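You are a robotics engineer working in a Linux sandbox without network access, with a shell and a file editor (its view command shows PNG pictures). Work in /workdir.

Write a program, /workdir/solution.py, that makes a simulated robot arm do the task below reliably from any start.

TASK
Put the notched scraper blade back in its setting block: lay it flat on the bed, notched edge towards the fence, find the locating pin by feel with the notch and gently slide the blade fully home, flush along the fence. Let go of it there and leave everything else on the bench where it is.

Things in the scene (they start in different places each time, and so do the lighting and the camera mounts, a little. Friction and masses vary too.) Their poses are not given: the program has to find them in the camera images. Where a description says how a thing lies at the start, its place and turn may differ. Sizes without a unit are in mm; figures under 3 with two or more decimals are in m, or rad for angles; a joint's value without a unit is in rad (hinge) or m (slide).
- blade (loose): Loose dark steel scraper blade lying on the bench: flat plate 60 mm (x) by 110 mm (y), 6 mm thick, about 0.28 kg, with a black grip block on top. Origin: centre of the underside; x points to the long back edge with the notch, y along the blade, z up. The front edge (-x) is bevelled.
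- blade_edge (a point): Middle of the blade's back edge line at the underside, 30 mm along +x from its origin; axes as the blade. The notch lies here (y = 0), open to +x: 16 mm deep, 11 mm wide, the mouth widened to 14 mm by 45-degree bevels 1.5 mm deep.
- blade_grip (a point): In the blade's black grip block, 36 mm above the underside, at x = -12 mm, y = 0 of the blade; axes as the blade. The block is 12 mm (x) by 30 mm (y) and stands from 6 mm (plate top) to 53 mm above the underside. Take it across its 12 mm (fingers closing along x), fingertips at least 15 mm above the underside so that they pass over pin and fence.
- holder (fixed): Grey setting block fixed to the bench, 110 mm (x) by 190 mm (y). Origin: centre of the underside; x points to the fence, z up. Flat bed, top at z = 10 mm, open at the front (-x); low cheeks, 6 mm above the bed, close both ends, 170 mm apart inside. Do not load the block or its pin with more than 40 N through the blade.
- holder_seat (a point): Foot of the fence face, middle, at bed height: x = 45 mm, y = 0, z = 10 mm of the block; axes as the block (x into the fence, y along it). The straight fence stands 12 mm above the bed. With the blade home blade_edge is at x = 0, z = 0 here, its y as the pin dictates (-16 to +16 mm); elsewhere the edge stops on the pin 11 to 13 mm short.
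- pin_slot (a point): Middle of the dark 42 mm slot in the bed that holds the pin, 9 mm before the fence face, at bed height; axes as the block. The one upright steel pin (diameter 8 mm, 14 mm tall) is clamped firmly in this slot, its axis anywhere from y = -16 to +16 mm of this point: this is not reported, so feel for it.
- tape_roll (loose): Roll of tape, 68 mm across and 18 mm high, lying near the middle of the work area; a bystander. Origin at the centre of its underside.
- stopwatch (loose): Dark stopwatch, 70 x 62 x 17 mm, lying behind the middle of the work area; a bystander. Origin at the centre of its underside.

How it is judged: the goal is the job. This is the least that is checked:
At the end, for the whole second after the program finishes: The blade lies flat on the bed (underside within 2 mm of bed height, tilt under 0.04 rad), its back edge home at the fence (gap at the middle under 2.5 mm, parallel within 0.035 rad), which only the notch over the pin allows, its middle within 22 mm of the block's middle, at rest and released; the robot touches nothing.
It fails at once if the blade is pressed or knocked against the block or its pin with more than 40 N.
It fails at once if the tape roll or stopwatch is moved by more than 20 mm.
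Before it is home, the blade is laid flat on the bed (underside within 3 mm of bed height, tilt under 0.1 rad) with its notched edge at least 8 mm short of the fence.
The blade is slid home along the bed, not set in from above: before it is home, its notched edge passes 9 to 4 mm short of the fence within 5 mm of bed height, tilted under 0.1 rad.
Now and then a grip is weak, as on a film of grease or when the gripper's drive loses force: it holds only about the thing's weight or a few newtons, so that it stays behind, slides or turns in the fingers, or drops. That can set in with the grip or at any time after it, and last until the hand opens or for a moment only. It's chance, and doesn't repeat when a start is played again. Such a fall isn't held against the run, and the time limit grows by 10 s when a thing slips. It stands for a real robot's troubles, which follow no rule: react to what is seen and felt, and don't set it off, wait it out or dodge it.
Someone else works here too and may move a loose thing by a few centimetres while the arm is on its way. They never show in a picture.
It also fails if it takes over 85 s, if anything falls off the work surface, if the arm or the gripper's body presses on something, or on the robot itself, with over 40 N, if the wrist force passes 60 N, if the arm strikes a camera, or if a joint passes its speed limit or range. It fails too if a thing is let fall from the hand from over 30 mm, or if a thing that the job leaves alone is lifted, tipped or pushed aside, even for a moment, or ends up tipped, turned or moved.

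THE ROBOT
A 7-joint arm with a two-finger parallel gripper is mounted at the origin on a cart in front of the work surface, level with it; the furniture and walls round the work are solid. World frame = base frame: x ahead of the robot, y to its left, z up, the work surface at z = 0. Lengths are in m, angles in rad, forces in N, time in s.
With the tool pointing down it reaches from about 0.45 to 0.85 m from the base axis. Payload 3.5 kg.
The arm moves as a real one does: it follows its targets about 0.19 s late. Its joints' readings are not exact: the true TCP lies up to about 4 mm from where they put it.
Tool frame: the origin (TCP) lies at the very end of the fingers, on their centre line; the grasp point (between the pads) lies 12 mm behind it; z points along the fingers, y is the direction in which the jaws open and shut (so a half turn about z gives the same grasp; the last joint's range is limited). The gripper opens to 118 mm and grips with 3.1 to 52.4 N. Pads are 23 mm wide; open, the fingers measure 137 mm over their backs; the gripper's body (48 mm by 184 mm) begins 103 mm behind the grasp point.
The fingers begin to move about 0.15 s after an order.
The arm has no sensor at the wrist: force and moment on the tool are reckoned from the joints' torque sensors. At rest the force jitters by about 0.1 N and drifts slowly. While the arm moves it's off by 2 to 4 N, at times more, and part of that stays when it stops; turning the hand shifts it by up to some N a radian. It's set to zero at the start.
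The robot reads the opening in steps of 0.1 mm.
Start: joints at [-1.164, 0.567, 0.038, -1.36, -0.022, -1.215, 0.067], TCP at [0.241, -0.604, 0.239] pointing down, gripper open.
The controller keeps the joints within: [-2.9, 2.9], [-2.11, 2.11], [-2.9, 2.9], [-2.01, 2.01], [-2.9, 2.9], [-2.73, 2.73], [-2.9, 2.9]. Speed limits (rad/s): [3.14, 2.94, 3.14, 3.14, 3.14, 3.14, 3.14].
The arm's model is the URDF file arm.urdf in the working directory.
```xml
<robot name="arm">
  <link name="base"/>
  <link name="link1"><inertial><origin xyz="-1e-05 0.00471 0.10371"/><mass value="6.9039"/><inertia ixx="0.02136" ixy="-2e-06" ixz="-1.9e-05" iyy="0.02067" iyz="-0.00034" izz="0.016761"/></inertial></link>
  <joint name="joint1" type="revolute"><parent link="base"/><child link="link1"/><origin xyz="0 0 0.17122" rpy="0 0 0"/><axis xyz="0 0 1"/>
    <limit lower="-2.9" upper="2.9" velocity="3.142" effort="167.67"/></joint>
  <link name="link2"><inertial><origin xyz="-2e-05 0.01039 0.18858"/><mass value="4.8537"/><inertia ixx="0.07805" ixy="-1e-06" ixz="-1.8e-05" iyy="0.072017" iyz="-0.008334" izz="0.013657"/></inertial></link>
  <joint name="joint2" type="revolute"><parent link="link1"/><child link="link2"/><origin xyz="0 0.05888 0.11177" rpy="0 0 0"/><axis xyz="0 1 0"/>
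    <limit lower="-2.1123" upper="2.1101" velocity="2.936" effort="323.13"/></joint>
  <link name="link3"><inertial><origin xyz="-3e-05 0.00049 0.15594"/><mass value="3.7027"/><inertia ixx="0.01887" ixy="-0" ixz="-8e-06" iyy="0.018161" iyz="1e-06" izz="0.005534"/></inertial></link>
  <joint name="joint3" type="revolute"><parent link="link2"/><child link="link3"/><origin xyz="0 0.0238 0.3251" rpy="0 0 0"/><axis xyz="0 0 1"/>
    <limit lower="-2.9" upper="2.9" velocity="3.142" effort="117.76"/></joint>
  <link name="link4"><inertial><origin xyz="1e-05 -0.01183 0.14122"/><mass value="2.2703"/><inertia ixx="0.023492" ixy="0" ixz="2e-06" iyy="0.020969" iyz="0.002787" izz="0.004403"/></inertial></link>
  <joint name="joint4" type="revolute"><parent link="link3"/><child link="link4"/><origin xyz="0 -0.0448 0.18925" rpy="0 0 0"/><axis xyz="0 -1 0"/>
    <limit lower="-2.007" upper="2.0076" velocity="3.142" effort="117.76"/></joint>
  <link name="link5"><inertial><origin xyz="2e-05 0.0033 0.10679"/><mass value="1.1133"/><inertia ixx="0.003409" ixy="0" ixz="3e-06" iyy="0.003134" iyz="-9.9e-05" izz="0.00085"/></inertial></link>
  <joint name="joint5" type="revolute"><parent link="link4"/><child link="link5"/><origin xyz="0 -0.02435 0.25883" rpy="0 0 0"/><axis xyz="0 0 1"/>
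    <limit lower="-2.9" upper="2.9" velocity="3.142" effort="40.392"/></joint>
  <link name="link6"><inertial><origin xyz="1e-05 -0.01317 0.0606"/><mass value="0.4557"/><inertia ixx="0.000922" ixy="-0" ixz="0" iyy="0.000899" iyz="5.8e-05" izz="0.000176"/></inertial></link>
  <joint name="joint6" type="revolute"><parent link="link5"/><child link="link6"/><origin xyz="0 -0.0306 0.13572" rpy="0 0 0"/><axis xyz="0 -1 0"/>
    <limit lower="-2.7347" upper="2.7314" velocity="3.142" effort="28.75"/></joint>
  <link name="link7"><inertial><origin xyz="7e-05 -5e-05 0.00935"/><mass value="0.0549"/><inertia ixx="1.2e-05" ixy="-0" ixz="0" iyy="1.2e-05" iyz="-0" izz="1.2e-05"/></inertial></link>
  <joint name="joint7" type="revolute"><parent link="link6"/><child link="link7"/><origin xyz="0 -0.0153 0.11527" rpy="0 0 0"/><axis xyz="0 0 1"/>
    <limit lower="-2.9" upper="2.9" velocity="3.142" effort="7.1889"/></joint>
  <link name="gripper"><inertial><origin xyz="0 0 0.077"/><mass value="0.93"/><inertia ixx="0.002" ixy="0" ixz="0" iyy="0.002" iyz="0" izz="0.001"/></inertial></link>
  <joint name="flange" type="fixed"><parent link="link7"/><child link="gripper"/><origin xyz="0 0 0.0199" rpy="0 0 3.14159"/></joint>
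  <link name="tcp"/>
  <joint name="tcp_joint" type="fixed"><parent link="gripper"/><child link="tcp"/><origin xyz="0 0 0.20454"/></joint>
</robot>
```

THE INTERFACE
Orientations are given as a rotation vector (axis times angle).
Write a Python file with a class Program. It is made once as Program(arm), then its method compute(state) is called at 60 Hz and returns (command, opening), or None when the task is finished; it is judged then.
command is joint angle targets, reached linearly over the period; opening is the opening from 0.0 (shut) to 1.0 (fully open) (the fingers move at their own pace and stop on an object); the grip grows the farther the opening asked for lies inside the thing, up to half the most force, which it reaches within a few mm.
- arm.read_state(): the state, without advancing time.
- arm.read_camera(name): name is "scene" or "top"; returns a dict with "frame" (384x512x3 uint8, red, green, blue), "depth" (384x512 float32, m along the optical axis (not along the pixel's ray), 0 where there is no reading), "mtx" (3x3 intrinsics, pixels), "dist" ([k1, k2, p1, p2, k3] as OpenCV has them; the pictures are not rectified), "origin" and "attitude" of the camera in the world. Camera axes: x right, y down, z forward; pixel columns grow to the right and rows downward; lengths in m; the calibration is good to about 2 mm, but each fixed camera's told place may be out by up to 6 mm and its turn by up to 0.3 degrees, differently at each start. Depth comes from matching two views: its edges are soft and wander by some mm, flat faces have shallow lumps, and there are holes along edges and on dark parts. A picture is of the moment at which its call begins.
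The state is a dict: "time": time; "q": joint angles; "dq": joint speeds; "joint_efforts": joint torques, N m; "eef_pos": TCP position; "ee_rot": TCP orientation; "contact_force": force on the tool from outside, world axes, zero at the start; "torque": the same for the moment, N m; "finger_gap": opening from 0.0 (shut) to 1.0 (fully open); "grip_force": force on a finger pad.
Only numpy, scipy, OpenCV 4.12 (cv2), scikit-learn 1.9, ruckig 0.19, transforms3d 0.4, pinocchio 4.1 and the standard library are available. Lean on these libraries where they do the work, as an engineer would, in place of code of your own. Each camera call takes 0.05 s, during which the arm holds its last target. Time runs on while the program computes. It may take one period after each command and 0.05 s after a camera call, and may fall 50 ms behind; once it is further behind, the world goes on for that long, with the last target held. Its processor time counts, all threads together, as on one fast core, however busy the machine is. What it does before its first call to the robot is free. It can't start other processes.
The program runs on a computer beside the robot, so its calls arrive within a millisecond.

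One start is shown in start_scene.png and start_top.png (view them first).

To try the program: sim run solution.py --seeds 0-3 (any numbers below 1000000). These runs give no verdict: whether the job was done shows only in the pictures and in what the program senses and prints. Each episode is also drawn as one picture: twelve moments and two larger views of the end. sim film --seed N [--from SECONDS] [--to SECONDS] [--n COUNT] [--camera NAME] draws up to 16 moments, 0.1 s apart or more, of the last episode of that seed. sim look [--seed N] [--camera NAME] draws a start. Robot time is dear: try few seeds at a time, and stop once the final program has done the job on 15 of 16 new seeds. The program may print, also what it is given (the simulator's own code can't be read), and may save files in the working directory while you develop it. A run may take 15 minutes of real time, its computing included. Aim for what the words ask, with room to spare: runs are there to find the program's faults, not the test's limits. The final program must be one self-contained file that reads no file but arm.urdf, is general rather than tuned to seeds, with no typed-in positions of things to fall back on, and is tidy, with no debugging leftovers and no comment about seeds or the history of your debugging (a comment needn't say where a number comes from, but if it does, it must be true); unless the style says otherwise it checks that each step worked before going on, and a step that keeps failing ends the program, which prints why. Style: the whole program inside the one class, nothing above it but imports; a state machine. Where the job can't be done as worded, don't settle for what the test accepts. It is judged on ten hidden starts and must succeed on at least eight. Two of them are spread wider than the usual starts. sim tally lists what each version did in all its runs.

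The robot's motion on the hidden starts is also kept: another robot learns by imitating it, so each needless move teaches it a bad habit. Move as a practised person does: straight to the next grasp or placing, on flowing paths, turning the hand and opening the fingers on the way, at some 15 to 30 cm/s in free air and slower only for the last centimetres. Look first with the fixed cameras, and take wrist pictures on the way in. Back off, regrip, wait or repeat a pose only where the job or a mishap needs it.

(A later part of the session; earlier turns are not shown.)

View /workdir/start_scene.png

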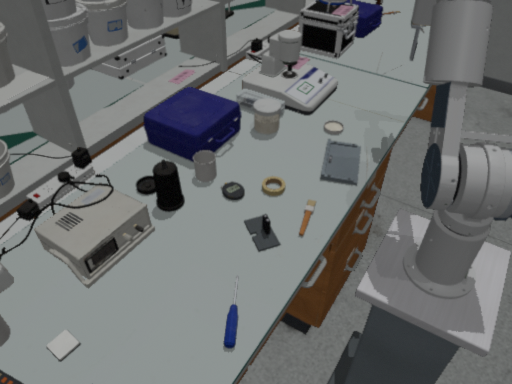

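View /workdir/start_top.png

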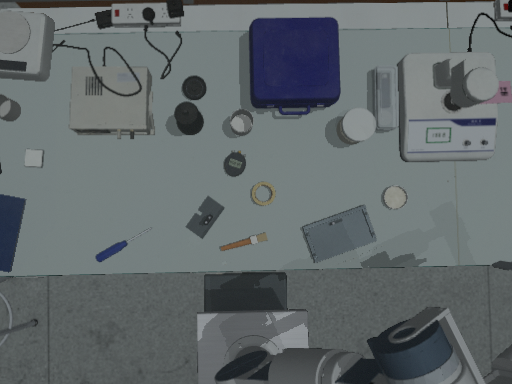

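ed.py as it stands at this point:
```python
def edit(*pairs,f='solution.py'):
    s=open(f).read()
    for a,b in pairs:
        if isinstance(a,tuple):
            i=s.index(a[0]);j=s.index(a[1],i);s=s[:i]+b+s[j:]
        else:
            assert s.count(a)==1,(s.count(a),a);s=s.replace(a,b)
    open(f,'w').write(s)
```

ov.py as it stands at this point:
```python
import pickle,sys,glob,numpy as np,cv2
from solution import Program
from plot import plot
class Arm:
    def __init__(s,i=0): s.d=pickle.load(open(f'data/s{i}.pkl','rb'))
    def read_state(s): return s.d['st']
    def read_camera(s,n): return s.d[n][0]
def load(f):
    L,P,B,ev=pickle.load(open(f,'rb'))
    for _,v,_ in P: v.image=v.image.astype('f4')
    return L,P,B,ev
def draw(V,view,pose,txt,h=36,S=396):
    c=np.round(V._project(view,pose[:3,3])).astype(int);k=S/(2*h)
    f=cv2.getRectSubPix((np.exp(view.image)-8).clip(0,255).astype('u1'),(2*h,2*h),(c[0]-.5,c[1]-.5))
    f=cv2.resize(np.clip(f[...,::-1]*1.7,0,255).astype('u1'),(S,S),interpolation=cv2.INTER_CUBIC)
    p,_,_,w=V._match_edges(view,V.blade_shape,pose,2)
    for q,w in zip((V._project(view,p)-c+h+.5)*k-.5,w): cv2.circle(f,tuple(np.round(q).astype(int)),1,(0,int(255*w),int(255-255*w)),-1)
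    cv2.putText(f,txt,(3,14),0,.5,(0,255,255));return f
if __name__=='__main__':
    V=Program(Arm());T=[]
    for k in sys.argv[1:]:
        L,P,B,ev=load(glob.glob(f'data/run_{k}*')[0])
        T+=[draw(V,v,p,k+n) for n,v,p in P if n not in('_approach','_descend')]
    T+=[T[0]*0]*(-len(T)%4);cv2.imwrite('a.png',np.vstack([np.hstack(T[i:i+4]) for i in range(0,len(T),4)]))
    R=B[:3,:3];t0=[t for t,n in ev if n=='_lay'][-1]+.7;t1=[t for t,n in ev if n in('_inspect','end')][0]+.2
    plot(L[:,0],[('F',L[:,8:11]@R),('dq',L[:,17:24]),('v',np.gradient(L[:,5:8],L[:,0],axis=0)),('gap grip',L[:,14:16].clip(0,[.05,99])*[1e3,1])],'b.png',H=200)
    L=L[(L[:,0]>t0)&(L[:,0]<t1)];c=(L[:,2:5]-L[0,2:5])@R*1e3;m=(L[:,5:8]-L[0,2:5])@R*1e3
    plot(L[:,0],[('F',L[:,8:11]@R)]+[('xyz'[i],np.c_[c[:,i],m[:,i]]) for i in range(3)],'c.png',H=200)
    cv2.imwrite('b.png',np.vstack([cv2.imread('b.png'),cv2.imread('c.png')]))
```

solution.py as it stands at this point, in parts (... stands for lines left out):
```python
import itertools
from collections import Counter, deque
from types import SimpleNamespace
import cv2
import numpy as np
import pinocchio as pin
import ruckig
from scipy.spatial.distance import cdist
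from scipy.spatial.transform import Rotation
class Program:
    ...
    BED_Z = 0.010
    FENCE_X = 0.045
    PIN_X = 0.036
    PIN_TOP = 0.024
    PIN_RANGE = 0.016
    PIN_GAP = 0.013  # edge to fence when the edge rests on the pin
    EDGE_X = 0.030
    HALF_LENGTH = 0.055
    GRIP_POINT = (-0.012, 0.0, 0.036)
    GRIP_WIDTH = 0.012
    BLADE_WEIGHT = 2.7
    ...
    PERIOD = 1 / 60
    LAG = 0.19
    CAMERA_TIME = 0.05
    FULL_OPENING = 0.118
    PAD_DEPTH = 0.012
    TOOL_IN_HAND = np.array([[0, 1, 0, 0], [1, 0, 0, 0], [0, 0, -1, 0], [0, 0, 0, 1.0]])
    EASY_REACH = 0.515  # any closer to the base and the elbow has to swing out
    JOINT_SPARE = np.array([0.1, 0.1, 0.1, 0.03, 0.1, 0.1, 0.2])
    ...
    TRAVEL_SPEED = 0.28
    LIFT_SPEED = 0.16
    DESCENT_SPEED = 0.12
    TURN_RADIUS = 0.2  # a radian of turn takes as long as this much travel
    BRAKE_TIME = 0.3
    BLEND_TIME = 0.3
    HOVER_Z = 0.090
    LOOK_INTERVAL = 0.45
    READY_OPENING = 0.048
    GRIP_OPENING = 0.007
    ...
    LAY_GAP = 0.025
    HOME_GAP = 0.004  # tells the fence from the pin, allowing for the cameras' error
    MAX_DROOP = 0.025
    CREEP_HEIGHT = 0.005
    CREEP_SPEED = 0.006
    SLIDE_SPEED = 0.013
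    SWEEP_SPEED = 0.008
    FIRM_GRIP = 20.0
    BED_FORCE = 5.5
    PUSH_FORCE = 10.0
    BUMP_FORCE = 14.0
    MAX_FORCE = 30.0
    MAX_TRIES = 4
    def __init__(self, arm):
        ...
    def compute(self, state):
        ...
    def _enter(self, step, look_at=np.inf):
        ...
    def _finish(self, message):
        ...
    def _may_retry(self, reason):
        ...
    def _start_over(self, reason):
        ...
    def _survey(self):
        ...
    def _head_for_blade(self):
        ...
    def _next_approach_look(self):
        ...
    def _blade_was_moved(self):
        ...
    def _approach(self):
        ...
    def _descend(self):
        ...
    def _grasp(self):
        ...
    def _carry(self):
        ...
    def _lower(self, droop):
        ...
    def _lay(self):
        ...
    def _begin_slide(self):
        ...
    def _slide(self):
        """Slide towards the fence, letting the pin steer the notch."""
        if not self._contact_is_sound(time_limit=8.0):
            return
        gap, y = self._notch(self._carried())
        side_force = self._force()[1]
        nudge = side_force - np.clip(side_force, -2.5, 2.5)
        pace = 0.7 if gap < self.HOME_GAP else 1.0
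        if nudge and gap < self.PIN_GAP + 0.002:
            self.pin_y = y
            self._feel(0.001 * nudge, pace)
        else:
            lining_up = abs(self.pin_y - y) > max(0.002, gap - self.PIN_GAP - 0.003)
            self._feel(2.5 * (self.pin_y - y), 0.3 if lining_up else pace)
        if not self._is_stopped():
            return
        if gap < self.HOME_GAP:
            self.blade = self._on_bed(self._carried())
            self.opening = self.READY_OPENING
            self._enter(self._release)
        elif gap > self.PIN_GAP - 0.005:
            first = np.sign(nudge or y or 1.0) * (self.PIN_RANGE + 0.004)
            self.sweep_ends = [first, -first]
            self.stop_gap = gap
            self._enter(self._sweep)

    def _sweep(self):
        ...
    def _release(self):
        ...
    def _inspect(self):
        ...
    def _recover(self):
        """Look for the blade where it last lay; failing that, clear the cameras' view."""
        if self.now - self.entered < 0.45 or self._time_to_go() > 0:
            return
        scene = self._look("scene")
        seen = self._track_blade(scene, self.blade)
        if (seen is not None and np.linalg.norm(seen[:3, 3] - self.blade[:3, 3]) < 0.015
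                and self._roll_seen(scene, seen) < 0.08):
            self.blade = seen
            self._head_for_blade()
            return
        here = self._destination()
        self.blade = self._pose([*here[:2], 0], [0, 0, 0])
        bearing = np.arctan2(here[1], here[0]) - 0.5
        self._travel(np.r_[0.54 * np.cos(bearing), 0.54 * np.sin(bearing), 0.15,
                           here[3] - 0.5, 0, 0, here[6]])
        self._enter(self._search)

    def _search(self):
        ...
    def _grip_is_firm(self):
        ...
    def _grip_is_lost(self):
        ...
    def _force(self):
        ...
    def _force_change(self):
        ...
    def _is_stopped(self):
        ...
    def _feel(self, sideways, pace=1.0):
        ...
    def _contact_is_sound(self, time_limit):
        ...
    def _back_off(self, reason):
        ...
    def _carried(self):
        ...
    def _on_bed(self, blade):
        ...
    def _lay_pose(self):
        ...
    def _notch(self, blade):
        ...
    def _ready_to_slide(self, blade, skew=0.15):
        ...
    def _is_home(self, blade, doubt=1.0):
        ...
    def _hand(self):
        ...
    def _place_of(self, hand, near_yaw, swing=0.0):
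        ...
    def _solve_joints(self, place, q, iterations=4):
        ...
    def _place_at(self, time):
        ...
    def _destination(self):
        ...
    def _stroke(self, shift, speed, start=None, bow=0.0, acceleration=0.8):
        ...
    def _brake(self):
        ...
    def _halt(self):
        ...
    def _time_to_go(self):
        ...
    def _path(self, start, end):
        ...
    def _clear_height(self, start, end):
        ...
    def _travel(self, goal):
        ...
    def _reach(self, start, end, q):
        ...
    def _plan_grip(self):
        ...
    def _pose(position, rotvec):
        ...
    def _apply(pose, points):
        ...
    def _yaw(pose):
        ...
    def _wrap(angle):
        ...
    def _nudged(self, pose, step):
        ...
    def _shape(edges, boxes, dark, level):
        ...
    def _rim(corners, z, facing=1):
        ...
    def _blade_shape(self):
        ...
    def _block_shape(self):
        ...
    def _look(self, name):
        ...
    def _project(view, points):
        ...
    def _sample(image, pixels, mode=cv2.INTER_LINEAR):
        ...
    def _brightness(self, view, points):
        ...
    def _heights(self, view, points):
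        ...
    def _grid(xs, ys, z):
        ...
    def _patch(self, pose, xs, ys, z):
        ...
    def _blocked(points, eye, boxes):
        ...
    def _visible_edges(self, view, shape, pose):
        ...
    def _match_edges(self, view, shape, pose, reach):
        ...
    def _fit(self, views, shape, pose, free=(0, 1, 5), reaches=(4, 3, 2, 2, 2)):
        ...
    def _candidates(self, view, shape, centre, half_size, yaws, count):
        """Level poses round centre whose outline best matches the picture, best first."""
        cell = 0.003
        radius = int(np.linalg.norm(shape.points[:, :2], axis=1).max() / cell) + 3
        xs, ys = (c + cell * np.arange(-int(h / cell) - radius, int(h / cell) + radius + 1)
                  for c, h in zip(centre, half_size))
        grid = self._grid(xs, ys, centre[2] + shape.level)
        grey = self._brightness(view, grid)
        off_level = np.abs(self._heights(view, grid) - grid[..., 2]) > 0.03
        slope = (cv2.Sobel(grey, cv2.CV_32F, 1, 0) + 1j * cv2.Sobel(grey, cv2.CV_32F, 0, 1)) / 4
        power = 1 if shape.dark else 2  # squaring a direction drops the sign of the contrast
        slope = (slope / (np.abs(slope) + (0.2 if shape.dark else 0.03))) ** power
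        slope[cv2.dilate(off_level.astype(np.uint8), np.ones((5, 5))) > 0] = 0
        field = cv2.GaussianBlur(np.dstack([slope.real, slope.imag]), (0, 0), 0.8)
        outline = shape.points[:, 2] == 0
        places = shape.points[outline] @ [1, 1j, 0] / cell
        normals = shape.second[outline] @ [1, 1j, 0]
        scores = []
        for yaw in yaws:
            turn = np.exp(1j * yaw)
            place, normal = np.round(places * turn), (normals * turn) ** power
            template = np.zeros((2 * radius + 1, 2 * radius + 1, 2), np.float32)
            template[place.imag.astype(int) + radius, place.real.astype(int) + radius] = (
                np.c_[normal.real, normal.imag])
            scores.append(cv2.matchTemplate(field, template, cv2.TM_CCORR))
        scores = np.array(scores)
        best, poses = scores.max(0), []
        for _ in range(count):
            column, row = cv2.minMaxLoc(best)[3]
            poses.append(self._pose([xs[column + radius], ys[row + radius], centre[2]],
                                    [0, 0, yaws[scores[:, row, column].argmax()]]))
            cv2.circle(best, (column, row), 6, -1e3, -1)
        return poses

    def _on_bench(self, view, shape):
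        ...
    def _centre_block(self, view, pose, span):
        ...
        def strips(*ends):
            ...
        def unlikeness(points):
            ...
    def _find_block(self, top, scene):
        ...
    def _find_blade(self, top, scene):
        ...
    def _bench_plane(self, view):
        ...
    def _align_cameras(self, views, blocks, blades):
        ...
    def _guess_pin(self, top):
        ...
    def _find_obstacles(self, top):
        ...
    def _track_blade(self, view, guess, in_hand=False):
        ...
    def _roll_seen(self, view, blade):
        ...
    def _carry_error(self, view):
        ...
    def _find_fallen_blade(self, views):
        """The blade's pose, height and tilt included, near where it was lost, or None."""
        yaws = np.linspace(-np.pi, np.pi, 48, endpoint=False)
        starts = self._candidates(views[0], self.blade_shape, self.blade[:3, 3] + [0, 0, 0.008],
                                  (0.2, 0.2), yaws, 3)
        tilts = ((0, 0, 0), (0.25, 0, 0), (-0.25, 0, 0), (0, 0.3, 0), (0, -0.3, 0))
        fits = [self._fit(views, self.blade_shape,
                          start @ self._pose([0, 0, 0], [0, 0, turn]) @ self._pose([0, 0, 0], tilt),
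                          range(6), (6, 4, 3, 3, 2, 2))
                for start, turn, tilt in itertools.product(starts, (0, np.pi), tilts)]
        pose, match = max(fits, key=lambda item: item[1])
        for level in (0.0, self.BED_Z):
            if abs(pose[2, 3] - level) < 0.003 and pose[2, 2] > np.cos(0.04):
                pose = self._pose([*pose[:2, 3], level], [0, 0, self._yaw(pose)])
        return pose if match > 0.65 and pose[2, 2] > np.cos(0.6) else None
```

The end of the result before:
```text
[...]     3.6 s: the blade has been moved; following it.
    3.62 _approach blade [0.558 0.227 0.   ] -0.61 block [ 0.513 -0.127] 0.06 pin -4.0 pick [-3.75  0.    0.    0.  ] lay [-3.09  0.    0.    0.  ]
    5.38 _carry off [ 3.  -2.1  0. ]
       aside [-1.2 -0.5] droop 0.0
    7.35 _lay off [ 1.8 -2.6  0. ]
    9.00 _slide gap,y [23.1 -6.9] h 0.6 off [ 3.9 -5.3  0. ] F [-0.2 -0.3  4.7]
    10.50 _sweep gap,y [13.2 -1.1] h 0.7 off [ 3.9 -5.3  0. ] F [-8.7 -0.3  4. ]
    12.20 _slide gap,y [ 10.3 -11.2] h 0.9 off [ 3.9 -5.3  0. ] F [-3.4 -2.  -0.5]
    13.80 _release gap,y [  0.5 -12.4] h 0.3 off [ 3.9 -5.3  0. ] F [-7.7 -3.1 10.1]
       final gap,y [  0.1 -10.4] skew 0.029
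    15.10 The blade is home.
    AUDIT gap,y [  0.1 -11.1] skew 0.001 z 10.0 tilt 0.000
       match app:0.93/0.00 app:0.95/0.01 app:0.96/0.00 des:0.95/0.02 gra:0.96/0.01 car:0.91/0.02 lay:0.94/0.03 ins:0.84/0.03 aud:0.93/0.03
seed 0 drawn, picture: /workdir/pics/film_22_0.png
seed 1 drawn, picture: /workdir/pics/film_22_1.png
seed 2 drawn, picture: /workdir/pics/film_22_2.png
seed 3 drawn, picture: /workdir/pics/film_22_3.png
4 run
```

```bash
cd /workdir; python - <<'E'
from ed import edit
edit(('''            self._feel(2.5 * (self.pin_y - y), 0.3 if lining_up else pace)''','''            drift = (self.history[-1] - self.history[-4])[:3] @ self.block[:3, 1] / 3 / self.PERIOD
            self._feel(3.5 * (self.pin_y - y) - 1.2 * drift, 0.3 if lining_up else pace)'''),
("(0.2 if shape.dark else 0.03)","(0.08 if shape.dark else 0.03)"),
("here[3] - 0.5, 0, 0, here[6]])","here[3] - 0.5 - here[6], 0, 0, 0])"),
(("        starts = self._candidates(views[0]","        pose, match = max(fits"),'''        starts = self._candidates(views[0], self.blade_shape, self.blade[:3, 3] + [0, 0, 0.008],
                                  (0.2, 0.2), yaws, 12)
        level_fits = [self._fit(views[:1], self.blade_shape, self._nudged(start, [0] * 5 + [turn]))
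                      for start in starts for turn in (0, np.pi)]
        level_fits.sort(key=lambda item: -item[1])
        tilts = ((0, 0, 0), (0.25, 0, 0), (-0.25, 0, 0), (0, 0.3, 0), (0, -0.3, 0))
        fits = [self._fit(views, self.blade_shape, start @ self._pose([0, 0, 0], tilt),
                          range(6), (6, 4, 3, 3, 2, 2) if any(tilt) else (3, 3, 2, 2))
                for start, _ in level_fits[:5] for tilt in tilts]
'''))
edit(("h[3]-.5,0,0,h[6]]","h[3]-.5-h[6],0,0,0]"),f='dev.txt')
E
cat > inj2.txt <<'E'

Dev=Program
class Program(Dev):
    t_drop=None
    def compute(s,st):
        r=super().compute(st)
        if r is None: return r
        if s.t_drop is None and s.step.__name__=='_carry':
            k=min([(.522,.201,.62),(.509,-.117,.95),(.568,.2,.02),(.481,-.237,.55),(.52,.16,.85),(.391,-.17,1.15)],key=lambda a:np.hypot(a[0]-s.block[0,3],a[1]-s.block[1,3]))[2]
            s.t_drop=s.now+k*(s.next_look-s.now)
        if s.t_drop and 0<s.now-s.t_drop<.3: return r[0],.0128/.118
        return r
E
cat solution.py dev.txt inj2.txt > dev_drop.py; sim run dev_drop.py --seeds 4-8;  sim run dev_drop.py --seeds 1
```

```text
seed 4: ran (21.53 s, 1.45 s of it while the program computed)
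  peaks (forces smoothed over 0.04 s; joint_speed as a share of its limit): {'wrist_N': 11.66, 'joint_speed': 0.34}
  printed:
    0.62 _approach blade [ 0.538 -0.294  0.   ] -0.51 block [0.522 0.201] -0.29 pin 1.5 pick [-3.65  0.    0.    0.  ] lay [-3.44  0.    0.    0.  ]
    3.81 _carry off [-1.3  0.7 -0. ]
    5.8 s: the blade slipped out of the fingers; trying again.
    5.79 _recover 
       NOT SEEN _recover scene
    6.29 _search 
    fallen [[0.895, 0.442, -0.057, 0.522], [-0.446, 0.881, -0.156, -0.047], [-0.019, 0.165, 0.986, 0.008]]
    8.62 _approach blade [ 0.522 -0.047  0.008] -0.46 block [0.522 0.201] -0.29 pin 1.5 pick [-3.6  -0.02 -0.17  0.  ] lay [-3.44  0.    0.    0.  ]
    10.54 _carry off [-0.1  0.1 -0. ]
       aside [-0.2 -0.1] droop 0.8
    12.07 _lay off [-0.4  0.1 -0. ]
    14.06 _slide gap,y [25.7  2.8] h -0.6 off [-0.8  1.5 -0. ] F [0.  1.  4.6]
    16.69 _release gap,y [-0.   1.1] h -1.0 off [-0.8  1.5 -0. ] F [-8.8  0.   7.4]
       final gap,y [-0.4  0.8] skew -0.018
    17.99 The blade is home.
    AUDIT gap,y [-0.3  0.4] skew -0.001 z 11.2 tilt 0.043
       match app:0.92/0.02 app:0.92/0.02 app:0.94/0.01 des:0.94/0.03 gra:0.97/0.03 rec:0.00/0.00 ear:0.89/0.01 ear:0.84/0.01 app:0.84/0.00 app:0.87/0.00 des:0.86/0.00 gra:0.88/0.01 car:0.88/0.03 lay:0.97/0.02 ins:0.88/0.01 aud:0.94/0.02
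seed 5: ran (25.62 s, 1.47 s of it while the program computed)
  peaks (forces smoothed over 0.04 s; joint_speed as a share of its limit): {'wrist_N': 16.99, 'joint_speed': 0.62}
  printed:
    0.62 _approach blade [0.466 0.31  0.   ] -3.09 block [ 0.509 -0.117] -0.15 pin 15.0 pick [-3.09  0.    0.    0.  ] lay [-0.15  0.    0.   -0.1 ]
    5.60 _carry off [3.6 0.2 0. ]
    5.8 s: the grip went weak; trying again.
    5.75 _recover 
    6.88 _carry off [3.6 0.2 0. ]
    8.7 s: the blade slipped out of the fingers; trying again.
    8.67 _recover 
       NOT SEEN _recover scene
    9.18 _search 
    fallen [[-0.487, 0.874, 0.0, 0.496], [-0.874, -0.487, -0.0, 0.179], [-0.0, 0.0, 1.0, 0.0]]
    11.57 _approach blade [0.496 0.179 0.   ] -2.08 block [ 0.509 -0.117] -0.15 pin 15.0 pick [-2.08  0.    0.    0.  ] lay [-0.15  0.    0.   -0.2 ]
    14.50 _carry off [3.8 0.5 0. ]
       aside [-0.6 -1.5] droop 0.0
    16.53 _lay off [ 3.2 -1.   0. ]
    18.23 _slide gap,y [25.4 13.4] h 0.3 off [ 2.7 -1.5  0. ] F [-0.1 -0.7  5.1]
    20.85 _release gap,y [ 0.8 15.8] h 0.1 off [ 2.7 -1.5  0. ] F [-7.5 -2.7  9.2]
       final gap,y [-0.6 16.1] skew -0.013
    22.15 The blade is home.
    AUDIT gap,y [-0.3 17.2] skew -0.001 z 10.0 tilt 0.000
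       match app:0.89/0.02 app:0.89/0.02 app:0.89/0.01 des:0.88/0.02 gra:0.95/0.02 rec:0.91/0.03 gra:0.95/0.02 rec:0.01/0.00 ear:0.90/0.00 ear:0.88/0.03 app:0.89/0.03 app:0.89/0.03 app:0.87/0.03 des:0.91/0.03 gra:0.95/0.03 car:0.90/0.01 lay:0.95/0.03 ins:0.75/0.02 aud:0.94/0.03
seed 6: ran (17.16 s, 1.04 s of it while the program computed)
  peaks (forces smoothed over 0.04 s; joint_speed as a share of its limit): {'wrist_N': 16.98, 'joint_speed': 0.32}
  printed:
    0.65 _approach blade [ 0.443 -0.268  0.   ] -0.41 block [0.569 0.2  ] -0.08 pin -12.0 pick [-3.55  0.    0.   -0.1 ] lay [-3.23  0.    0.    0.  ]
    3.70 _carry off [ 5.4 -2.4  0. ]
    3.9 s: the grip went weak; trying again.
    3.92 _recover 
    5.15 _carry off [ 5.5 -2.4  0. ]
       aside [1.2 0.9] droop 1.8
    7.48 _lay off [ 6.7 -1.5  0. ]
    9.57 _slide gap,y [ 26.5 -10.3] h -0.2 off [5.3 0.3 0. ] F [ 0.2 -0.3  5.4]
    12.35 _release gap,y [  0.5 -12.3] h -0.4 off [5.3 0.3 0. ] F [-9.1 -0.1 10.3]
       final gap,y [ -1.5 -12.4] skew -0.012
    13.65 The blade is home.
    AUDIT gap,y [  0.6 -12.1] skew -0.005 z 10.0 tilt 0.000
       match app:0.91/0.02 app:0.92/0.02 app:0.92/0.01 des:0.90/0.03 gra:0.96/0.03 rec:0.91/0.02 gra:0.96/0.03 car:0.91/0.02 lay:0.98/0.02 ins:0.87/0.00 aud:0.92/0.02
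seed 7: ran (25.78 s, 1.47 s of it while the program computed)
  peaks (forces smoothed over 0.04 s; joint_speed as a share of its limit): {'wrist_N': 16.97, 'joint_speed': 0.68}
  printed:
    0.62 _approach blade [0.426 0.252 0.   ] -2.36 block [ 0.481 -0.237] -0.19 pin -1.0 pick [-2.36  0.    0.   -0.1 ] lay [-0.19  0.    0.    0.  ]
    5.38 _carry off [1.5 1.5 0. ]
    7.2 s: the blade slipped out of the fingers; trying again.
    7.20 _recover 
       NOT SEEN _recover scene
    7.70 _search 
    fallen [[0.049, 0.993, 0.112, 0.51], [-0.991, 0.034, 0.13, 0.05], [0.125, -0.117, 0.985, 0.008]]
    10.08 _approach blade [0.51  0.05  0.008] -1.52 block [ 0.481 -0.237] -0.19 pin -1.0 pick [-1.52 -0.13 -0.12  0.  ] lay [-0.19  0.    0.    0.  ]
    13.15 _carry off [ 1.7 -0.6  0.3]
    13.3 s: the grip went weak; trying again.
    13.30 _recover 
    14.50 _carry off [ 1.7 -0.7  0.3]
       aside [-0.4 -0.7] droop 0.0
    16.22 _lay off [ 1.3 -1.4  0.3]
    18.28 _slide gap,y [25.  -0.8] h -1.8 off [ 1.2 -1.2  0.3] F [-0.6 -1.3  5. ]
    21.00 _release gap,y [ 0.6 -0.7] h -2.2 off [ 1.2 -1.2  0.3] F [-7.6  0.  11.8]
       final gap,y [-0.1 -0.9] skew -0.009
    22.30 The blade is home.
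    AUDIT gap,y [-0.2  0.6] skew 0.005 z 11.2 tilt 0.048
       match app:0.96/0.01 app:0.96/0.01 app:0.88/0.00 des:0.92/0.01 gra:0.94/0.02 rec:0.01/0.01 ear:0.97/0.03 ear:0.81/0.02 app:0.81/0.03 app:0.79/0.03 app:0.89/0.00 des:0.80/0.03 gra:0.77/0.06 rec:0.70/0.07 gra:0.76/0.05 car:0.92/0.00 lay:0.81/0.01 ins:0.81/0.01 aud:0.89/0.01
seed 8: ran (21.86 s, 1.51 s of it while the program computed)
  peaks (forces smoothed over 0.04 s; joint_speed as a share of its limit): {'wrist_N': 11.75, 'joint_speed': 0.24}; upsets: ['blade was moved 16 mm at 2.2 s']
  printed:
    0.68 _approach blade [ 0.44  -0.239  0.   ] -1.63 block [0.52  0.161] 0.20 pin 0.0 pick [-1.63  0.    0.   -0.2 ] lay [0.2 0.  0.  0. ]
    2.5 s: the blade has been moved; following it.
    2.55 _approach blade [ 0.449 -0.227  0.   ] -1.63 block [0.52  0.161] 0.20 pin 0.0 pick [-1.63  0.    0.   -0.2 ] lay [0.2 0.  0.  0. ]
    4.07 _carry off [-0.2 -3.8  0. ]
       NOT SEEN _carry scene
       aside [0. 0.] droop 25.0
    6.07 _lay off [-0.2 -3.8  0. ]
    6.3 s: the blade slipped out of the fingers; trying again.
    6.27 _recover 
    6.77 _search 
    fallen [[0.978, -0.209, -0.011, 0.505], [0.209, 0.978, 0.023, 0.068], [0.006, -0.025, 1.0, 0.014]]
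    9.12 _approach blade [0.505 0.068 0.014] 0.21 block [0.52  0.161] 0.20 pin 0.0 pick [ 0.21 -0.01 -0.02 -0.2 ] lay [0.2 0.  0.  0. ]
    11.36 _carry off [ 5.4 -2.6  0. ]
       aside [0.4 0. ] droop 1.5
    12.31 _lay off [ 5.8 -2.5  0. ]
    14.54 _slide gap,y [24.3  1.4] h -1.4 off [ 6.1 -1.1  0. ] F [0.1 0.7 4.5]
    17.07 _release gap,y [0.1 0. ] h -2.7 off [ 6.1 -1.1  0. ] F [-8.2  1.4 11.4]
       final gap,y [-0.3  0.8] skew 0.010
    18.38 The blade is home.
    AUDIT gap,y [-0.2  1.4] skew -0.003 z 10.0 tilt 0.000
       match app:0.91/0.01 app:0.92/0.02 app:0.92/0.01 app:0.93/0.01 des:0.91/0.00 gra:0.98/0.02 car:0.10/0.08 rec:0.79/0.09 ear:0.97/0.01 ear:0.86/0.00 app:0.87/0.00 app:0.79/0.00 des:0.88/0.00 gra:0.82/0.04 car:0.85/0.05 lay:0.93/0.03 ins:0.76/0.02 aud:0.93/0.04
seed 4 drawn, picture: /workdir/pics/film_27_4.png
seed 5 drawn, picture: /workdir/pics/film_27_5.png
seed 6 drawn, picture: /workdir/pics/film_27_6.png
seed 7 drawn, picture: /workdir/pics/film_27_7.png
seed 8 drawn, picture: /workdir/pics/film_27_8.png
5 run
seed 1: ran (19.14 s, 1.04 s of it while the program computed)
  peaks (forces smoothed over 0.04 s; joint_speed as a share of its limit): {'wrist_N': 14.36, 'joint_speed': 0.21}
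  printed:
    0.67 _approach blade [0.498 0.345 0.   ] 2.97 block [ 0.391 -0.17 ] 0.31 pin -16.0 pick [-0.17  0.   -0.12  0.  ] lay [-2.83  0.   -0.12 -0.6 ]
    5.78 _carry off [ 2.3 -0.4  0. ]
       aside [0.1 2.4] droop 2.7
    8.40 _lay off [2.4 2.  0. ]
    8.90 _lay off [2.4 2.  0. ]
    9.2 s: the blade slipped out of the fingers; trying again.
    9.23 _recover 
    11.43 _slide gap,y [23.8 -7.1] h 0.0 off [2.2 1.9 0. ] F [-0.3  0.7  3.2]
    14.45 _release gap,y [  0.4 -15.8] h -0.1 off [2.2 1.9 0. ] F [-12.8  -2.8  10.7]
       final gap,y [ -0.3 -15.2] skew 0.011
    15.75 The blade is home.
    AUDIT gap,y [  0.7 -15.6] skew 0.002 z 10.0 tilt 0.000
       match app:0.88/0.02 app:0.89/0.02 app:0.92/0.02 des:0.88/0.04 gra:0.96/0.03 car:0.86/0.03 rec:0.86/0.03 gra:0.88/0.01 ins:0.84/0.04 aud:0.95/0.02
seed 1 drawn, picture: /workdir/pics/film_28_1.png
1 run
```

View /workdir/pics/film_27_7.png

```bash
cd /workdir; python - <<'E'
from ov import *
np.set_printoptions(precision=1,suppress=True,linewidth=200)
for k,ts in(('509',(5.6,8.2)),('481',(13.1,))):
    L,P,B,ev=load(glob.glob(f'data/run_{k}*')[0])
    for t in ts:
        m=(L[:,0]>t)&(L[:,0]<t+.6);print(k,t,L[m,15],L[m,14]*1e3)
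E
sed -n 1,420p solution.py
```

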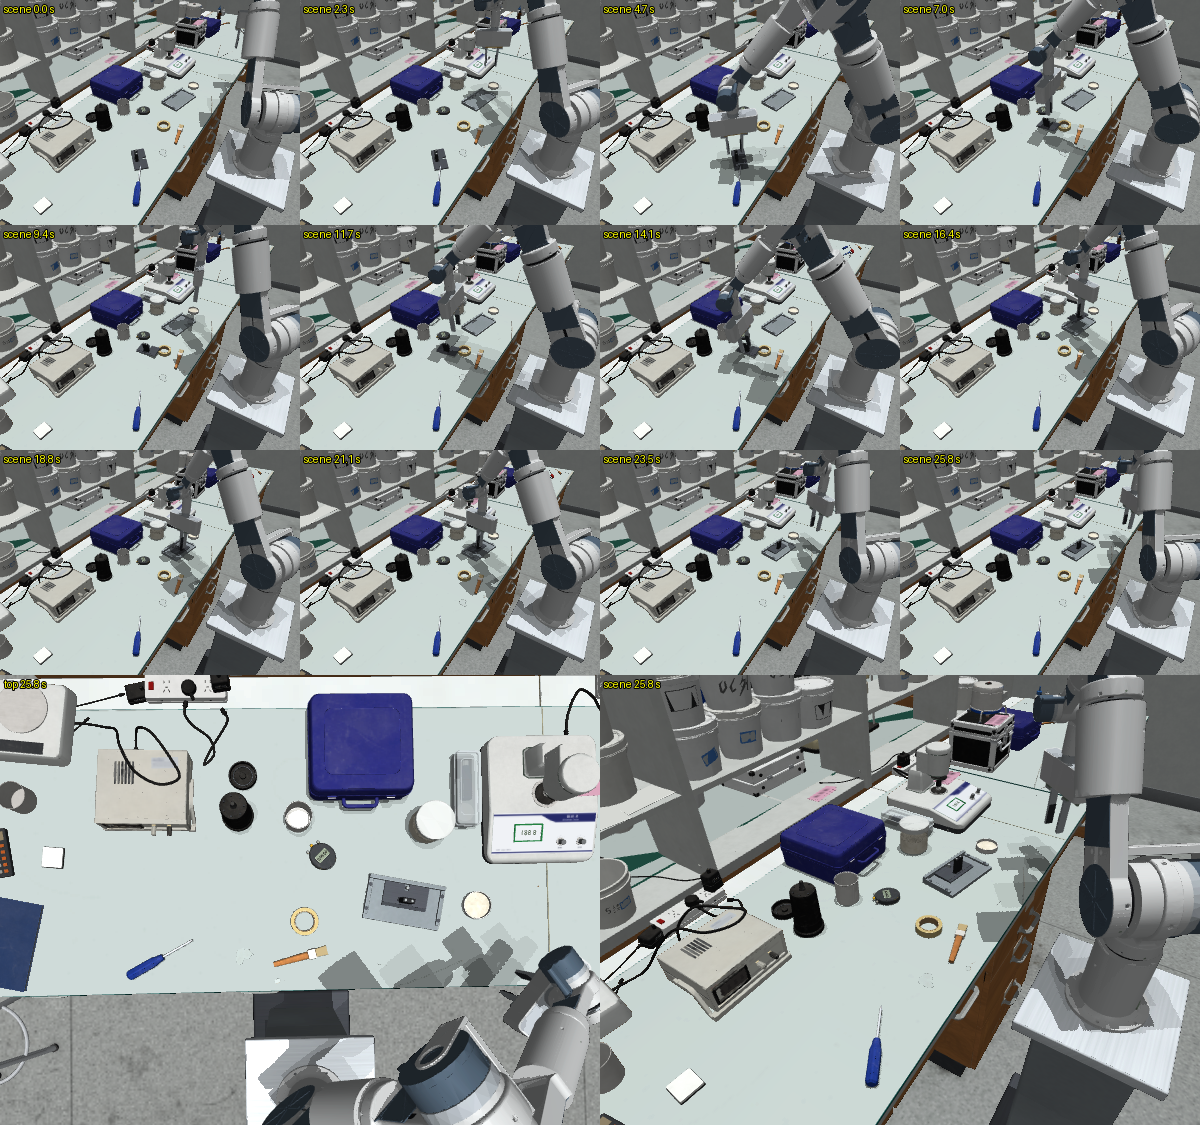

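```text
509 5.6 [26.2 26.2 26.2 26.2 26.2 26.2 26.2 26.2 14.7 10.2  8.5  7.8  7.5  7.3  7.3  7.2  7.2  7.2  0.   0.   0.   0.   0.   0.   0.   0.   0.   0.   0.   0.   0.   0.   0.   0.   0. ] [11.9 11.9 11.9 11.9 11.9 11.9 11.9 11.9 12.  12.  12.  12.  12.  12.  12.  12.  12.  12.  12.8 14.6 17.  19.9 23.  26.4 29.8 33.4 37.2 40.3 42.7 44.2 45.3 46.1 46.7 47.1 47.4]
509 8.2 [26.2 26.2 26.2 26.2 26.2 26.2 26.2  0.   0.   0.   0.   0.   0.   0.   0.   0.   0.   0.   0.   0.   0.   0.   0.   0.   0.   0.   0.   0.   0.   0.   0.   0.   0.   0.   0. ] [11.9 11.9 11.9 11.9 11.9 11.9 11.9 12.2 12.3 12.5 12.6 12.6 12.7 12.7 12.7 12.7 12.8 12.8 12.8 12.8 12.8 12.8 12.8 12.8 12.8 11.9 10.5  9.5  8.7  8.2  7.9  7.6  7.5  7.2  7.2]
481 13.1 [26.1 26.1 26.1 26.1 26.1 26.1 26.1 26.2 19.5 16.8 15.7 15.1 14.9 14.8 14.7 14.7 14.7 14.7  0.   0.   0.   0.   0.   0.   0.   0.   0.   0.   0.   0.   0.   0. ] [11.9 11.9 11.9 11.9 11.9 11.9 11.9 11.9 11.9 12.  12.  12.  12.  12.  12.  12.  12.  12.  12.8 14.6 16.9 19.8 22.9 26.3 29.8 33.4 37.1 40.3 42.6 44.2 45.3 46.1]
import itertools
from collections import Counter, deque
from types import SimpleNamespace

import cv2
import numpy as np
import pinocchio as pin
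import ruckig
from scipy.spatial.distance import cdist
from scipy.spatial.transform import Rotation


class Program:
    """Lays the scraper blade on its setting block, feels for the pin and slides the blade home.

    A state machine: survey, approach, descend, grasp, carry, lay, slide, release, inspect.
    If the edge stops on the pin, slide hands over to sweep until the notch takes the pin.
    A mishap leads through recover (and search, if the blade fell) to a new grasp.
    """

    # Block and blade, each in its own frame (m, N).
    BED_Z = 0.010
    FENCE_X = 0.045
    PIN_X = 0.036
    PIN_TOP = 0.024
    PIN_RANGE = 0.016
    PIN_GAP = 0.013  # edge to fence when the edge rests on the pin
    EDGE_X = 0.030
    HALF_LENGTH = 0.055
    GRIP_POINT = (-0.012, 0.0, 0.036)
    GRIP_WIDTH = 0.012
    BLADE_WEIGHT = 2.7

    # Robot.
    PERIOD = 1 / 60
    LAG = 0.19
    CAMERA_TIME = 0.05
    FULL_OPENING = 0.118
    PAD_DEPTH = 0.012
    TOOL_IN_HAND = np.array([[0, 1, 0, 0], [1, 0, 0, 0], [0, 0, -1, 0], [0, 0, 0, 1.0]])
    EASY_REACH = 0.515  # any closer to the base and the elbow has to swing out
    JOINT_SPARE = np.array([0.1, 0.1, 0.1, 0.03, 0.1, 0.1, 0.2])

    # Free motion.
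    TRAVEL_SPEED = 0.28
    LIFT_SPEED = 0.16
    DESCENT_SPEED = 0.12
    TURN_RADIUS = 0.2  # a radian of turn takes as long as this much travel
    BRAKE_TIME = 0.3
    BLEND_TIME = 0.3
    HOVER_Z = 0.090
    LOOK_INTERVAL = 0.45
    READY_OPENING = 0.048
    GRIP_OPENING = 0.007

    # Contact.
    LAY_GAP = 0.025
    HOME_GAP = 0.004  # tells the fence from the pin, allowing for the cameras' error
    MAX_DROOP = 0.025
    CREEP_HEIGHT = 0.005
    CREEP_SPEED = 0.006
    SLIDE_SPEED = 0.013
    SWEEP_SPEED = 0.008
    FIRM_GRIP = 20.0
    BED_FORCE = 5.5
    PUSH_FORCE = 10.0
    BUMP_FORCE = 14.0
    MAX_FORCE = 30.0
    MAX_TRIES = 4

    def __init__(self, arm):
        cv2.setNumThreads(1)
        self.arm = arm
        self.model = pin.buildModelFromUrdf("arm.urdf")
        self.data = self.model.createData()
        self.tcp = self.model.getFrameId("tcp")
        self.joint_limit = self.model.upperPositionLimit - 0.015
        self.blade_shape = self._blade_shape()
        self.block_shape = self._block_shape()
        self.camera_fix = {"top": np.eye(4), "scene": np.eye(4)}

        self.block = None  # pose
        self.blade = None  # pose in which it last lay
        self.pin_y = None  # best guess so far, along the slot
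        self.obstacles = None  # points on the taller things on the bench
        self.grip = None  # planned pose of the hand in the blade's frame
        self.held = None  # measured pose of the blade in the hand's frame
        self.offset = np.zeros(3)  # the cameras' position of the hand less the arm's own
        self.pick = self.lay = None  # places of the hand
        self.droop = 0.0  # how far the blade may have slid down in the fingers
        self.force_zero = np.zeros(3)
        self.bed_level = None  # height of the hand with the blade on the bed
        self.stop_gap = None  # edge to fence when the edge stopped on the pin
        self.sweep_ends = []
        self.history = deque(maxlen=24)
        self.mishaps = Counter()

        self.state = arm.read_state()
        self.now = self.state["time"]
        self.q = np.array(self.state["q"])
        self.anchor = self._place_of(self._hand(), 0.0, self.q[2])
        self.strokes = []
        self.opening = self.FULL_OPENING
        self._enter(self._survey)

    def compute(self, state):
        self.state, self.now = state, state["time"]
        self.history.append(np.r_[state["eef_pos"], state["contact_force"]])
        self.step()
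        if self.step is None:
            return None
        ahead = self.now + self.PERIOD
        if ahead >= self.next_look:  # lead into the hold that the coming picture causes
            ahead += self.CAMERA_TIME / 2
        q, _ = self._solve_joints(self._place_at(ahead), self.q)
        self.q = np.clip(q, -self.joint_limit, self.joint_limit)
        return self.q, self.opening / self.FULL_OPENING

    # ------------------------------------------------------------------ states

    def _enter(self, step, look_at=np.inf):
        self.step, self.entered, self.next_look = step, self.now, look_at

    def _finish(self, message):
        print(message)
        self._enter(None)

    def _may_retry(self, reason):
        """Count a mishap, and end the program if it keeps happening."""
        self.mishaps[reason] += 1
        if self.mishaps[reason] >= self.MAX_TRIES:
            self._finish(f"Giving up after {self.MAX_TRIES} tries: {reason}.")
            return False
        print(f"{self.now:.1f} s: {reason}; trying again.")
        return True

    def _start_over(self, reason):
        """Stop and let go; only for when the blade is lost or is resting on something."""
        if self._may_retry(reason):
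            self._brake()
            self.opening = self.READY_OPENING
            self._enter(self._recover)

    def _survey(self):
        """Find block and blade with both cameras while the arm is out of the way."""
        top, scene = self._look("top"), self._look("scene")
        blocks, blades = self._find_block(top, scene), self._find_blade(top, scene)
        if blocks is None or blades is None:
            self._may_retry(f"the {'block' if blocks is None else 'blade'} is not to be seen")
            return
        self.block, self.blade = self._align_cameras([top, scene], blocks, blades)
        self.pin_y = self._guess_pin(top)
        self.obstacles = self._find_obstacles(top)
        self._head_for_blade()

    def _head_for_blade(self):
        if not self._plan_grip():
            self._finish("Giving up: no grip reaches both the blade and the block.")
            return
        self.now = self.arm.read_state()["time"]
        self.opening = self.READY_OPENING
        here = self._destination()
        shift = self.pick - here
        astride = (np.abs(np.r_[shift[:3] @ self.blade[:3, :3], shift[3]])
                   < [0.012, 0.025, 0.035, 0.4]).all()
        if astride:
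            self._stroke(shift, self.DESCENT_SPEED / 2)
            self._enter(self._descend)
            return
        hover, up = self.pick.copy(), self.blade[:3, 2]
        hover[:3] += up / up[2] * (self._clear_height(here, self.pick) - self.pick[2])
        self._travel(hover)
        self._enter(self._approach, self._next_approach_look())

    def _next_approach_look(self):
        """Pictures are due as the descent begins and twice before that."""
        descent = self.now + self._time_to_go() - self.BLEND_TIME
        times = [descent - n * self.LOOK_INTERVAL for n in (2, 1)]
        return next((time for time in times if time > self.now + 0.1), descent)

    def _blade_was_moved(self):
        """Take a fresh look at the lying blade, and note its new pose if it has been moved."""
        for camera in ("scene", "top"):
            seen = self._track_blade(self._look(camera), self.blade)
            if seen is not None:
                change = np.linalg.inv(self.blade) @ seen
                if np.linalg.norm(change[:3, 3]) < 0.004 and abs(self._yaw(change)) < 0.08:
                    return False
                print(f"{self.now:.1f} s: the blade has been moved; following it.")
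                self.blade = seen
                return True
        return False

    def _approach(self):
        """Travel to above the blade, keeping an eye on it."""
        if self.now < self.next_look:
            return
        if self._blade_was_moved():
            self._head_for_blade()
        elif self._time_to_go() > self.BLEND_TIME:
            self.next_look = self._next_approach_look()
        else:
            self._stroke(self.pick - self._destination(), self.DESCENT_SPEED)
            self._enter(self._descend, self.now + 0.2)

    def _descend(self):
        """Lower the open fingers round the grip block."""
        if self._force_change()[2] > self.BUMP_FORCE:
            self._halt()
            self._stroke([0, 0, 0.03], self.LIFT_SPEED)
            self._start_over("the fingers met something on the way down")
        elif self.now >= self.next_look:
            self.next_look = np.inf
            if self._blade_was_moved():
                self._brake()
                self._head_for_blade()
        elif self._time_to_go() < -0.05:
            self.opening = self.GRIP_OPENING
            self._enter(self._grasp)

    def _grasp(self):
        """Close the fingers, then check the grip by feel and by eye."""
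        if not self._grip_is_firm():
            if self.now - self.entered > 1.2:
                self._start_over("the fingers found no firm grip")
            return
        felt = self._hand() @ np.linalg.inv(self.grip)
        seen = self._track_blade(self._look("scene"), self.blade)
        if seen is not None:
            self.blade = seen
        # The fingers have centred the blade across its width, so any misfit there is the
        # cameras' and the arm's disagreement; the rest is where the blade sits in the hand.
        misfit = self._apply(np.linalg.inv(felt), self.blade[:3, 3])
        if abs(misfit[1]) > 0.010:
            self._start_over("the grip is off centre")
            return
        self.offset += misfit[0] * felt[:3, 0]
        self.held = np.linalg.inv(self.grip) @ self._pose(misfit * [0, 1, 1], [0, 0, 0])
        if self._ready_to_slide(self.blade):
            self.force_zero = self.history[0][3:] - [0, 0, self.BLADE_WEIGHT]
            self._begin_slide()
            return
        self.lay = self._place_of(self._lay_pose() @ np.linalg.inv(self.held), *self.lay[[3, 6]])
        hover = self.lay.copy()
        hover[2] = self._clear_height(self.pick, self.lay)
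        self._enter(self._carry, self._travel(hover).end - self.BLEND_TIME - self.CAMERA_TIME)

    def _carry(self):
        """Take the blade to the block and, on arrival, see how it hangs in the hand."""
        lifted = self._carried()[2, 3] - self.blade[2, 3]
        if self._grip_is_lost():
            self._start_over("the blade slipped out of the fingers")
        elif lifted < 0.008 and self.now - self.entered < 0.5 and not self._grip_is_firm():
            self._halt()
            self._start_over("the grip went weak")
        elif self.now >= self.next_look:
            aside, droop = self._carry_error(self._look("scene"))
            self.offset[:2] += aside
            self.lay[:2] -= aside
            self._lower(droop)

    def _lower(self, droop):
        """Go down to just above where a blade hanging lower by droop would touch the bed."""
        self.droop = droop
        shift = self.lay - self._destination()
        shift[2] = min(0.0, shift[2] + self.CREEP_HEIGHT + droop)
        self._stroke(shift, self.DESCENT_SPEED)
        self._enter(self._lay)

    def _lay(self):
        """Lower the blade until the bed takes its weight, and see where it has come to lie."""
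        if self._grip_is_lost():
            self.blade = self._on_bed(self._carried())
            self._halt()
            self._start_over("the blade slipped out of the fingers")
            return
        if not self._grip_is_firm() and self.droop < self.MAX_DROOP:
            self._halt()
            self._lower(self.MAX_DROOP)
        height = self._carried()[2, 3] - self.BED_Z
        creeping = self._time_to_go() < 0.05
        if self._force_change()[2] < (4.0 if creeping else 8.0) and height > -0.007:
            self.anchor[2] -= creeping * self.CREEP_SPEED * self.PERIOD
            return
        if self._time_to_go() > -self.LAG:
            self._halt()
        else:
            self.anchor[2] += self.CREEP_SPEED * self.LAG
        self.force_zero = np.array(self.history)[:12, 3:].mean(0)
        felt, scene = self._on_bed(self._carried()), self._look("scene")
        seen = self._track_blade(scene, felt, in_hand=True)
        self.blade = felt if seen is None else seen
        if abs(height) > 0.004 or (seen is not None and self._roll_seen(scene, seen) > 0.08):
            self._start_over("the blade has shifted in the fingers")
            return
        self.offset += self.blade[:3, 3] - felt[:3, 3]
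        self._begin_slide()

    def _begin_slide(self):
        self.bed_level = self.state["eef_pos"][2]
        skew = self._wrap(self._yaw(self._carried()) - self._yaw(self.block))
        self._stroke([0, 0, 0, -skew], self.DESCENT_SPEED / 2)
        self._enter(self._slide)

    def _slide(self):
        """Slide towards the fence, letting the pin steer the notch."""
        if not self._contact_is_sound(time_limit=8.0):
            return
        gap, y = self._notch(self._carried())
        side_force = self._force()[1]
        nudge = side_force - np.clip(side_force, -2.5, 2.5)
        pace = 0.7 if gap < self.HOME_GAP else 1.0
        if nudge and gap < self.PIN_GAP + 0.002:
            self.pin_y = y
            self._feel(0.001 * nudge, pace)
        else:
            lining_up = abs(self.pin_y - y) > max(0.002, gap - self.PIN_GAP - 0.003)
            drift = (self.history[-1] - self.history[-4])[:3] @ self.block[:3, 1] / 3 / self.PERIOD
            self._feel(3.5 * (self.pin_y - y) - 1.2 * drift, 0.3 if lining_up else pace)
        if not self._is_stopped():
            return
        if gap < self.HOME_GAP:
            self.blade = self._on_bed(self._carried())
            self.opening = self.READY_OPENING
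            self._enter(self._release)
        elif gap > self.PIN_GAP - 0.005:
            first = np.sign(nudge or y or 1.0) * (self.PIN_RANGE + 0.004)
            self.sweep_ends = [first, -first]
            self.stop_gap = gap
            self._enter(self._sweep)

    def _sweep(self):
        """Draw the edge lightly along the pin until the notch gives way to it."""
        if not self._contact_is_sound(time_limit=14.0):
            return
        gap, y = self._notch(self._carried())
        self.stop_gap = max(self.stop_gap, gap)
        way = np.sign(self.sweep_ends[0])
        ease = np.clip((9.0 + way * self._force()[1]) / 4.0, -1, 1)
        sunk = (self.stop_gap - gap) / 0.003
        self._feel(way * ease * self.SWEEP_SPEED * (1 - 0.6 * sunk))
        if sunk > 1:
            self.pin_y = y
            self._enter(self._slide)
        elif way * (y - self.sweep_ends[0]) > 0:
            self.sweep_ends.pop(0)
            if not self.sweep_ends:
                self._back_off("the notch did not find the pin")

    def _release(self):
        """Open the fingers and, once they are clear, lift the hand away."""
        if self.state["finger_gap"] * self.FULL_OPENING > 0.6 * self.READY_OPENING:
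            self._stroke([0, 0, 0.07], self.LIFT_SPEED)
            self._enter(self._inspect)
        elif self.now - self.entered > 2.0:
            self._finish("Giving up: the fingers do not open.")

    def _inspect(self):
        """See that the blade has stayed home."""
        if self._time_to_go() > -self.LAG:
            return
        seen = self._track_blade(self._look("scene"), self.blade)
        if seen is not None and self._is_home(seen, doubt=2.0):
            self._finish("The blade is home.")
        else:
            self._start_over("the blade is not seen to be home")

    def _recover(self):
        """Look for the blade where it last lay; failing that, clear the cameras' view."""
        if self.now - self.entered < 0.45 or self._time_to_go() > 0:
            return
        scene = self._look("scene")
        seen = self._track_blade(scene, self.blade)
        if (seen is not None and np.linalg.norm(seen[:3, 3] - self.blade[:3, 3]) < 0.015
                and self._roll_seen(scene, seen) < 0.08):
            self.blade = seen
            self._head_for_blade()
            return
        here = self._destination()
        self.blade = self._pose([*here[:2], 0], [0, 0, 0])
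        bearing = np.arctan2(here[1], here[0]) - 0.5
        self._travel(np.r_[0.54 * np.cos(bearing), 0.54 * np.sin(bearing), 0.15,
                           here[3] - 0.5 - here[6], 0, 0, 0])
        self._enter(self._search)

    def _search(self):
        """Find a fallen blade with both cameras; it may lie aslant on something."""
        if self._time_to_go() > 0:
            return
        seen = self._find_fallen_blade([self._look("top"), self._look("scene")])
        if seen is None:
            self._may_retry("the blade is not to be seen lying grip up")
        elif self._is_home(seen):
            self._finish("The blade is home.")
        else:
            self.blade = seen
            self._head_for_blade()

    # ------------------------------------------------------------------ touch

    def _grip_is_firm(self):
        width = self.state["finger_gap"] * self.FULL_OPENING
        return self.state["grip_force"] > self.FIRM_GRIP and abs(width - self.GRIP_WIDTH) < 0.001

    def _grip_is_lost(self):
        return self.state["finger_gap"] * self.FULL_OPENING < self.GRIP_WIDTH - 0.002

    def _force(self):
        """Force of the block on the blade, in the block's axes."""
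        return (np.array(self.history)[-2:, 3:].mean(0) - self.force_zero) @ self.block[:3, :3]

    def _force_change(self):
        """Force now less the force a moment ago, which takes out the estimate's slow error."""
        forces = np.array(self.history)[:, 3:]
        return forces[-2:].mean(0) - forces[:12].mean(0)

    def _is_stopped(self):
        """Whether the blade is being pushed and no longer moves on."""
        advance = (self.history[-1] - self.history[-18])[:3] @ self.block[:3, 0]
        return (self.now - self.entered > 0.5 and advance < 0.0004
```

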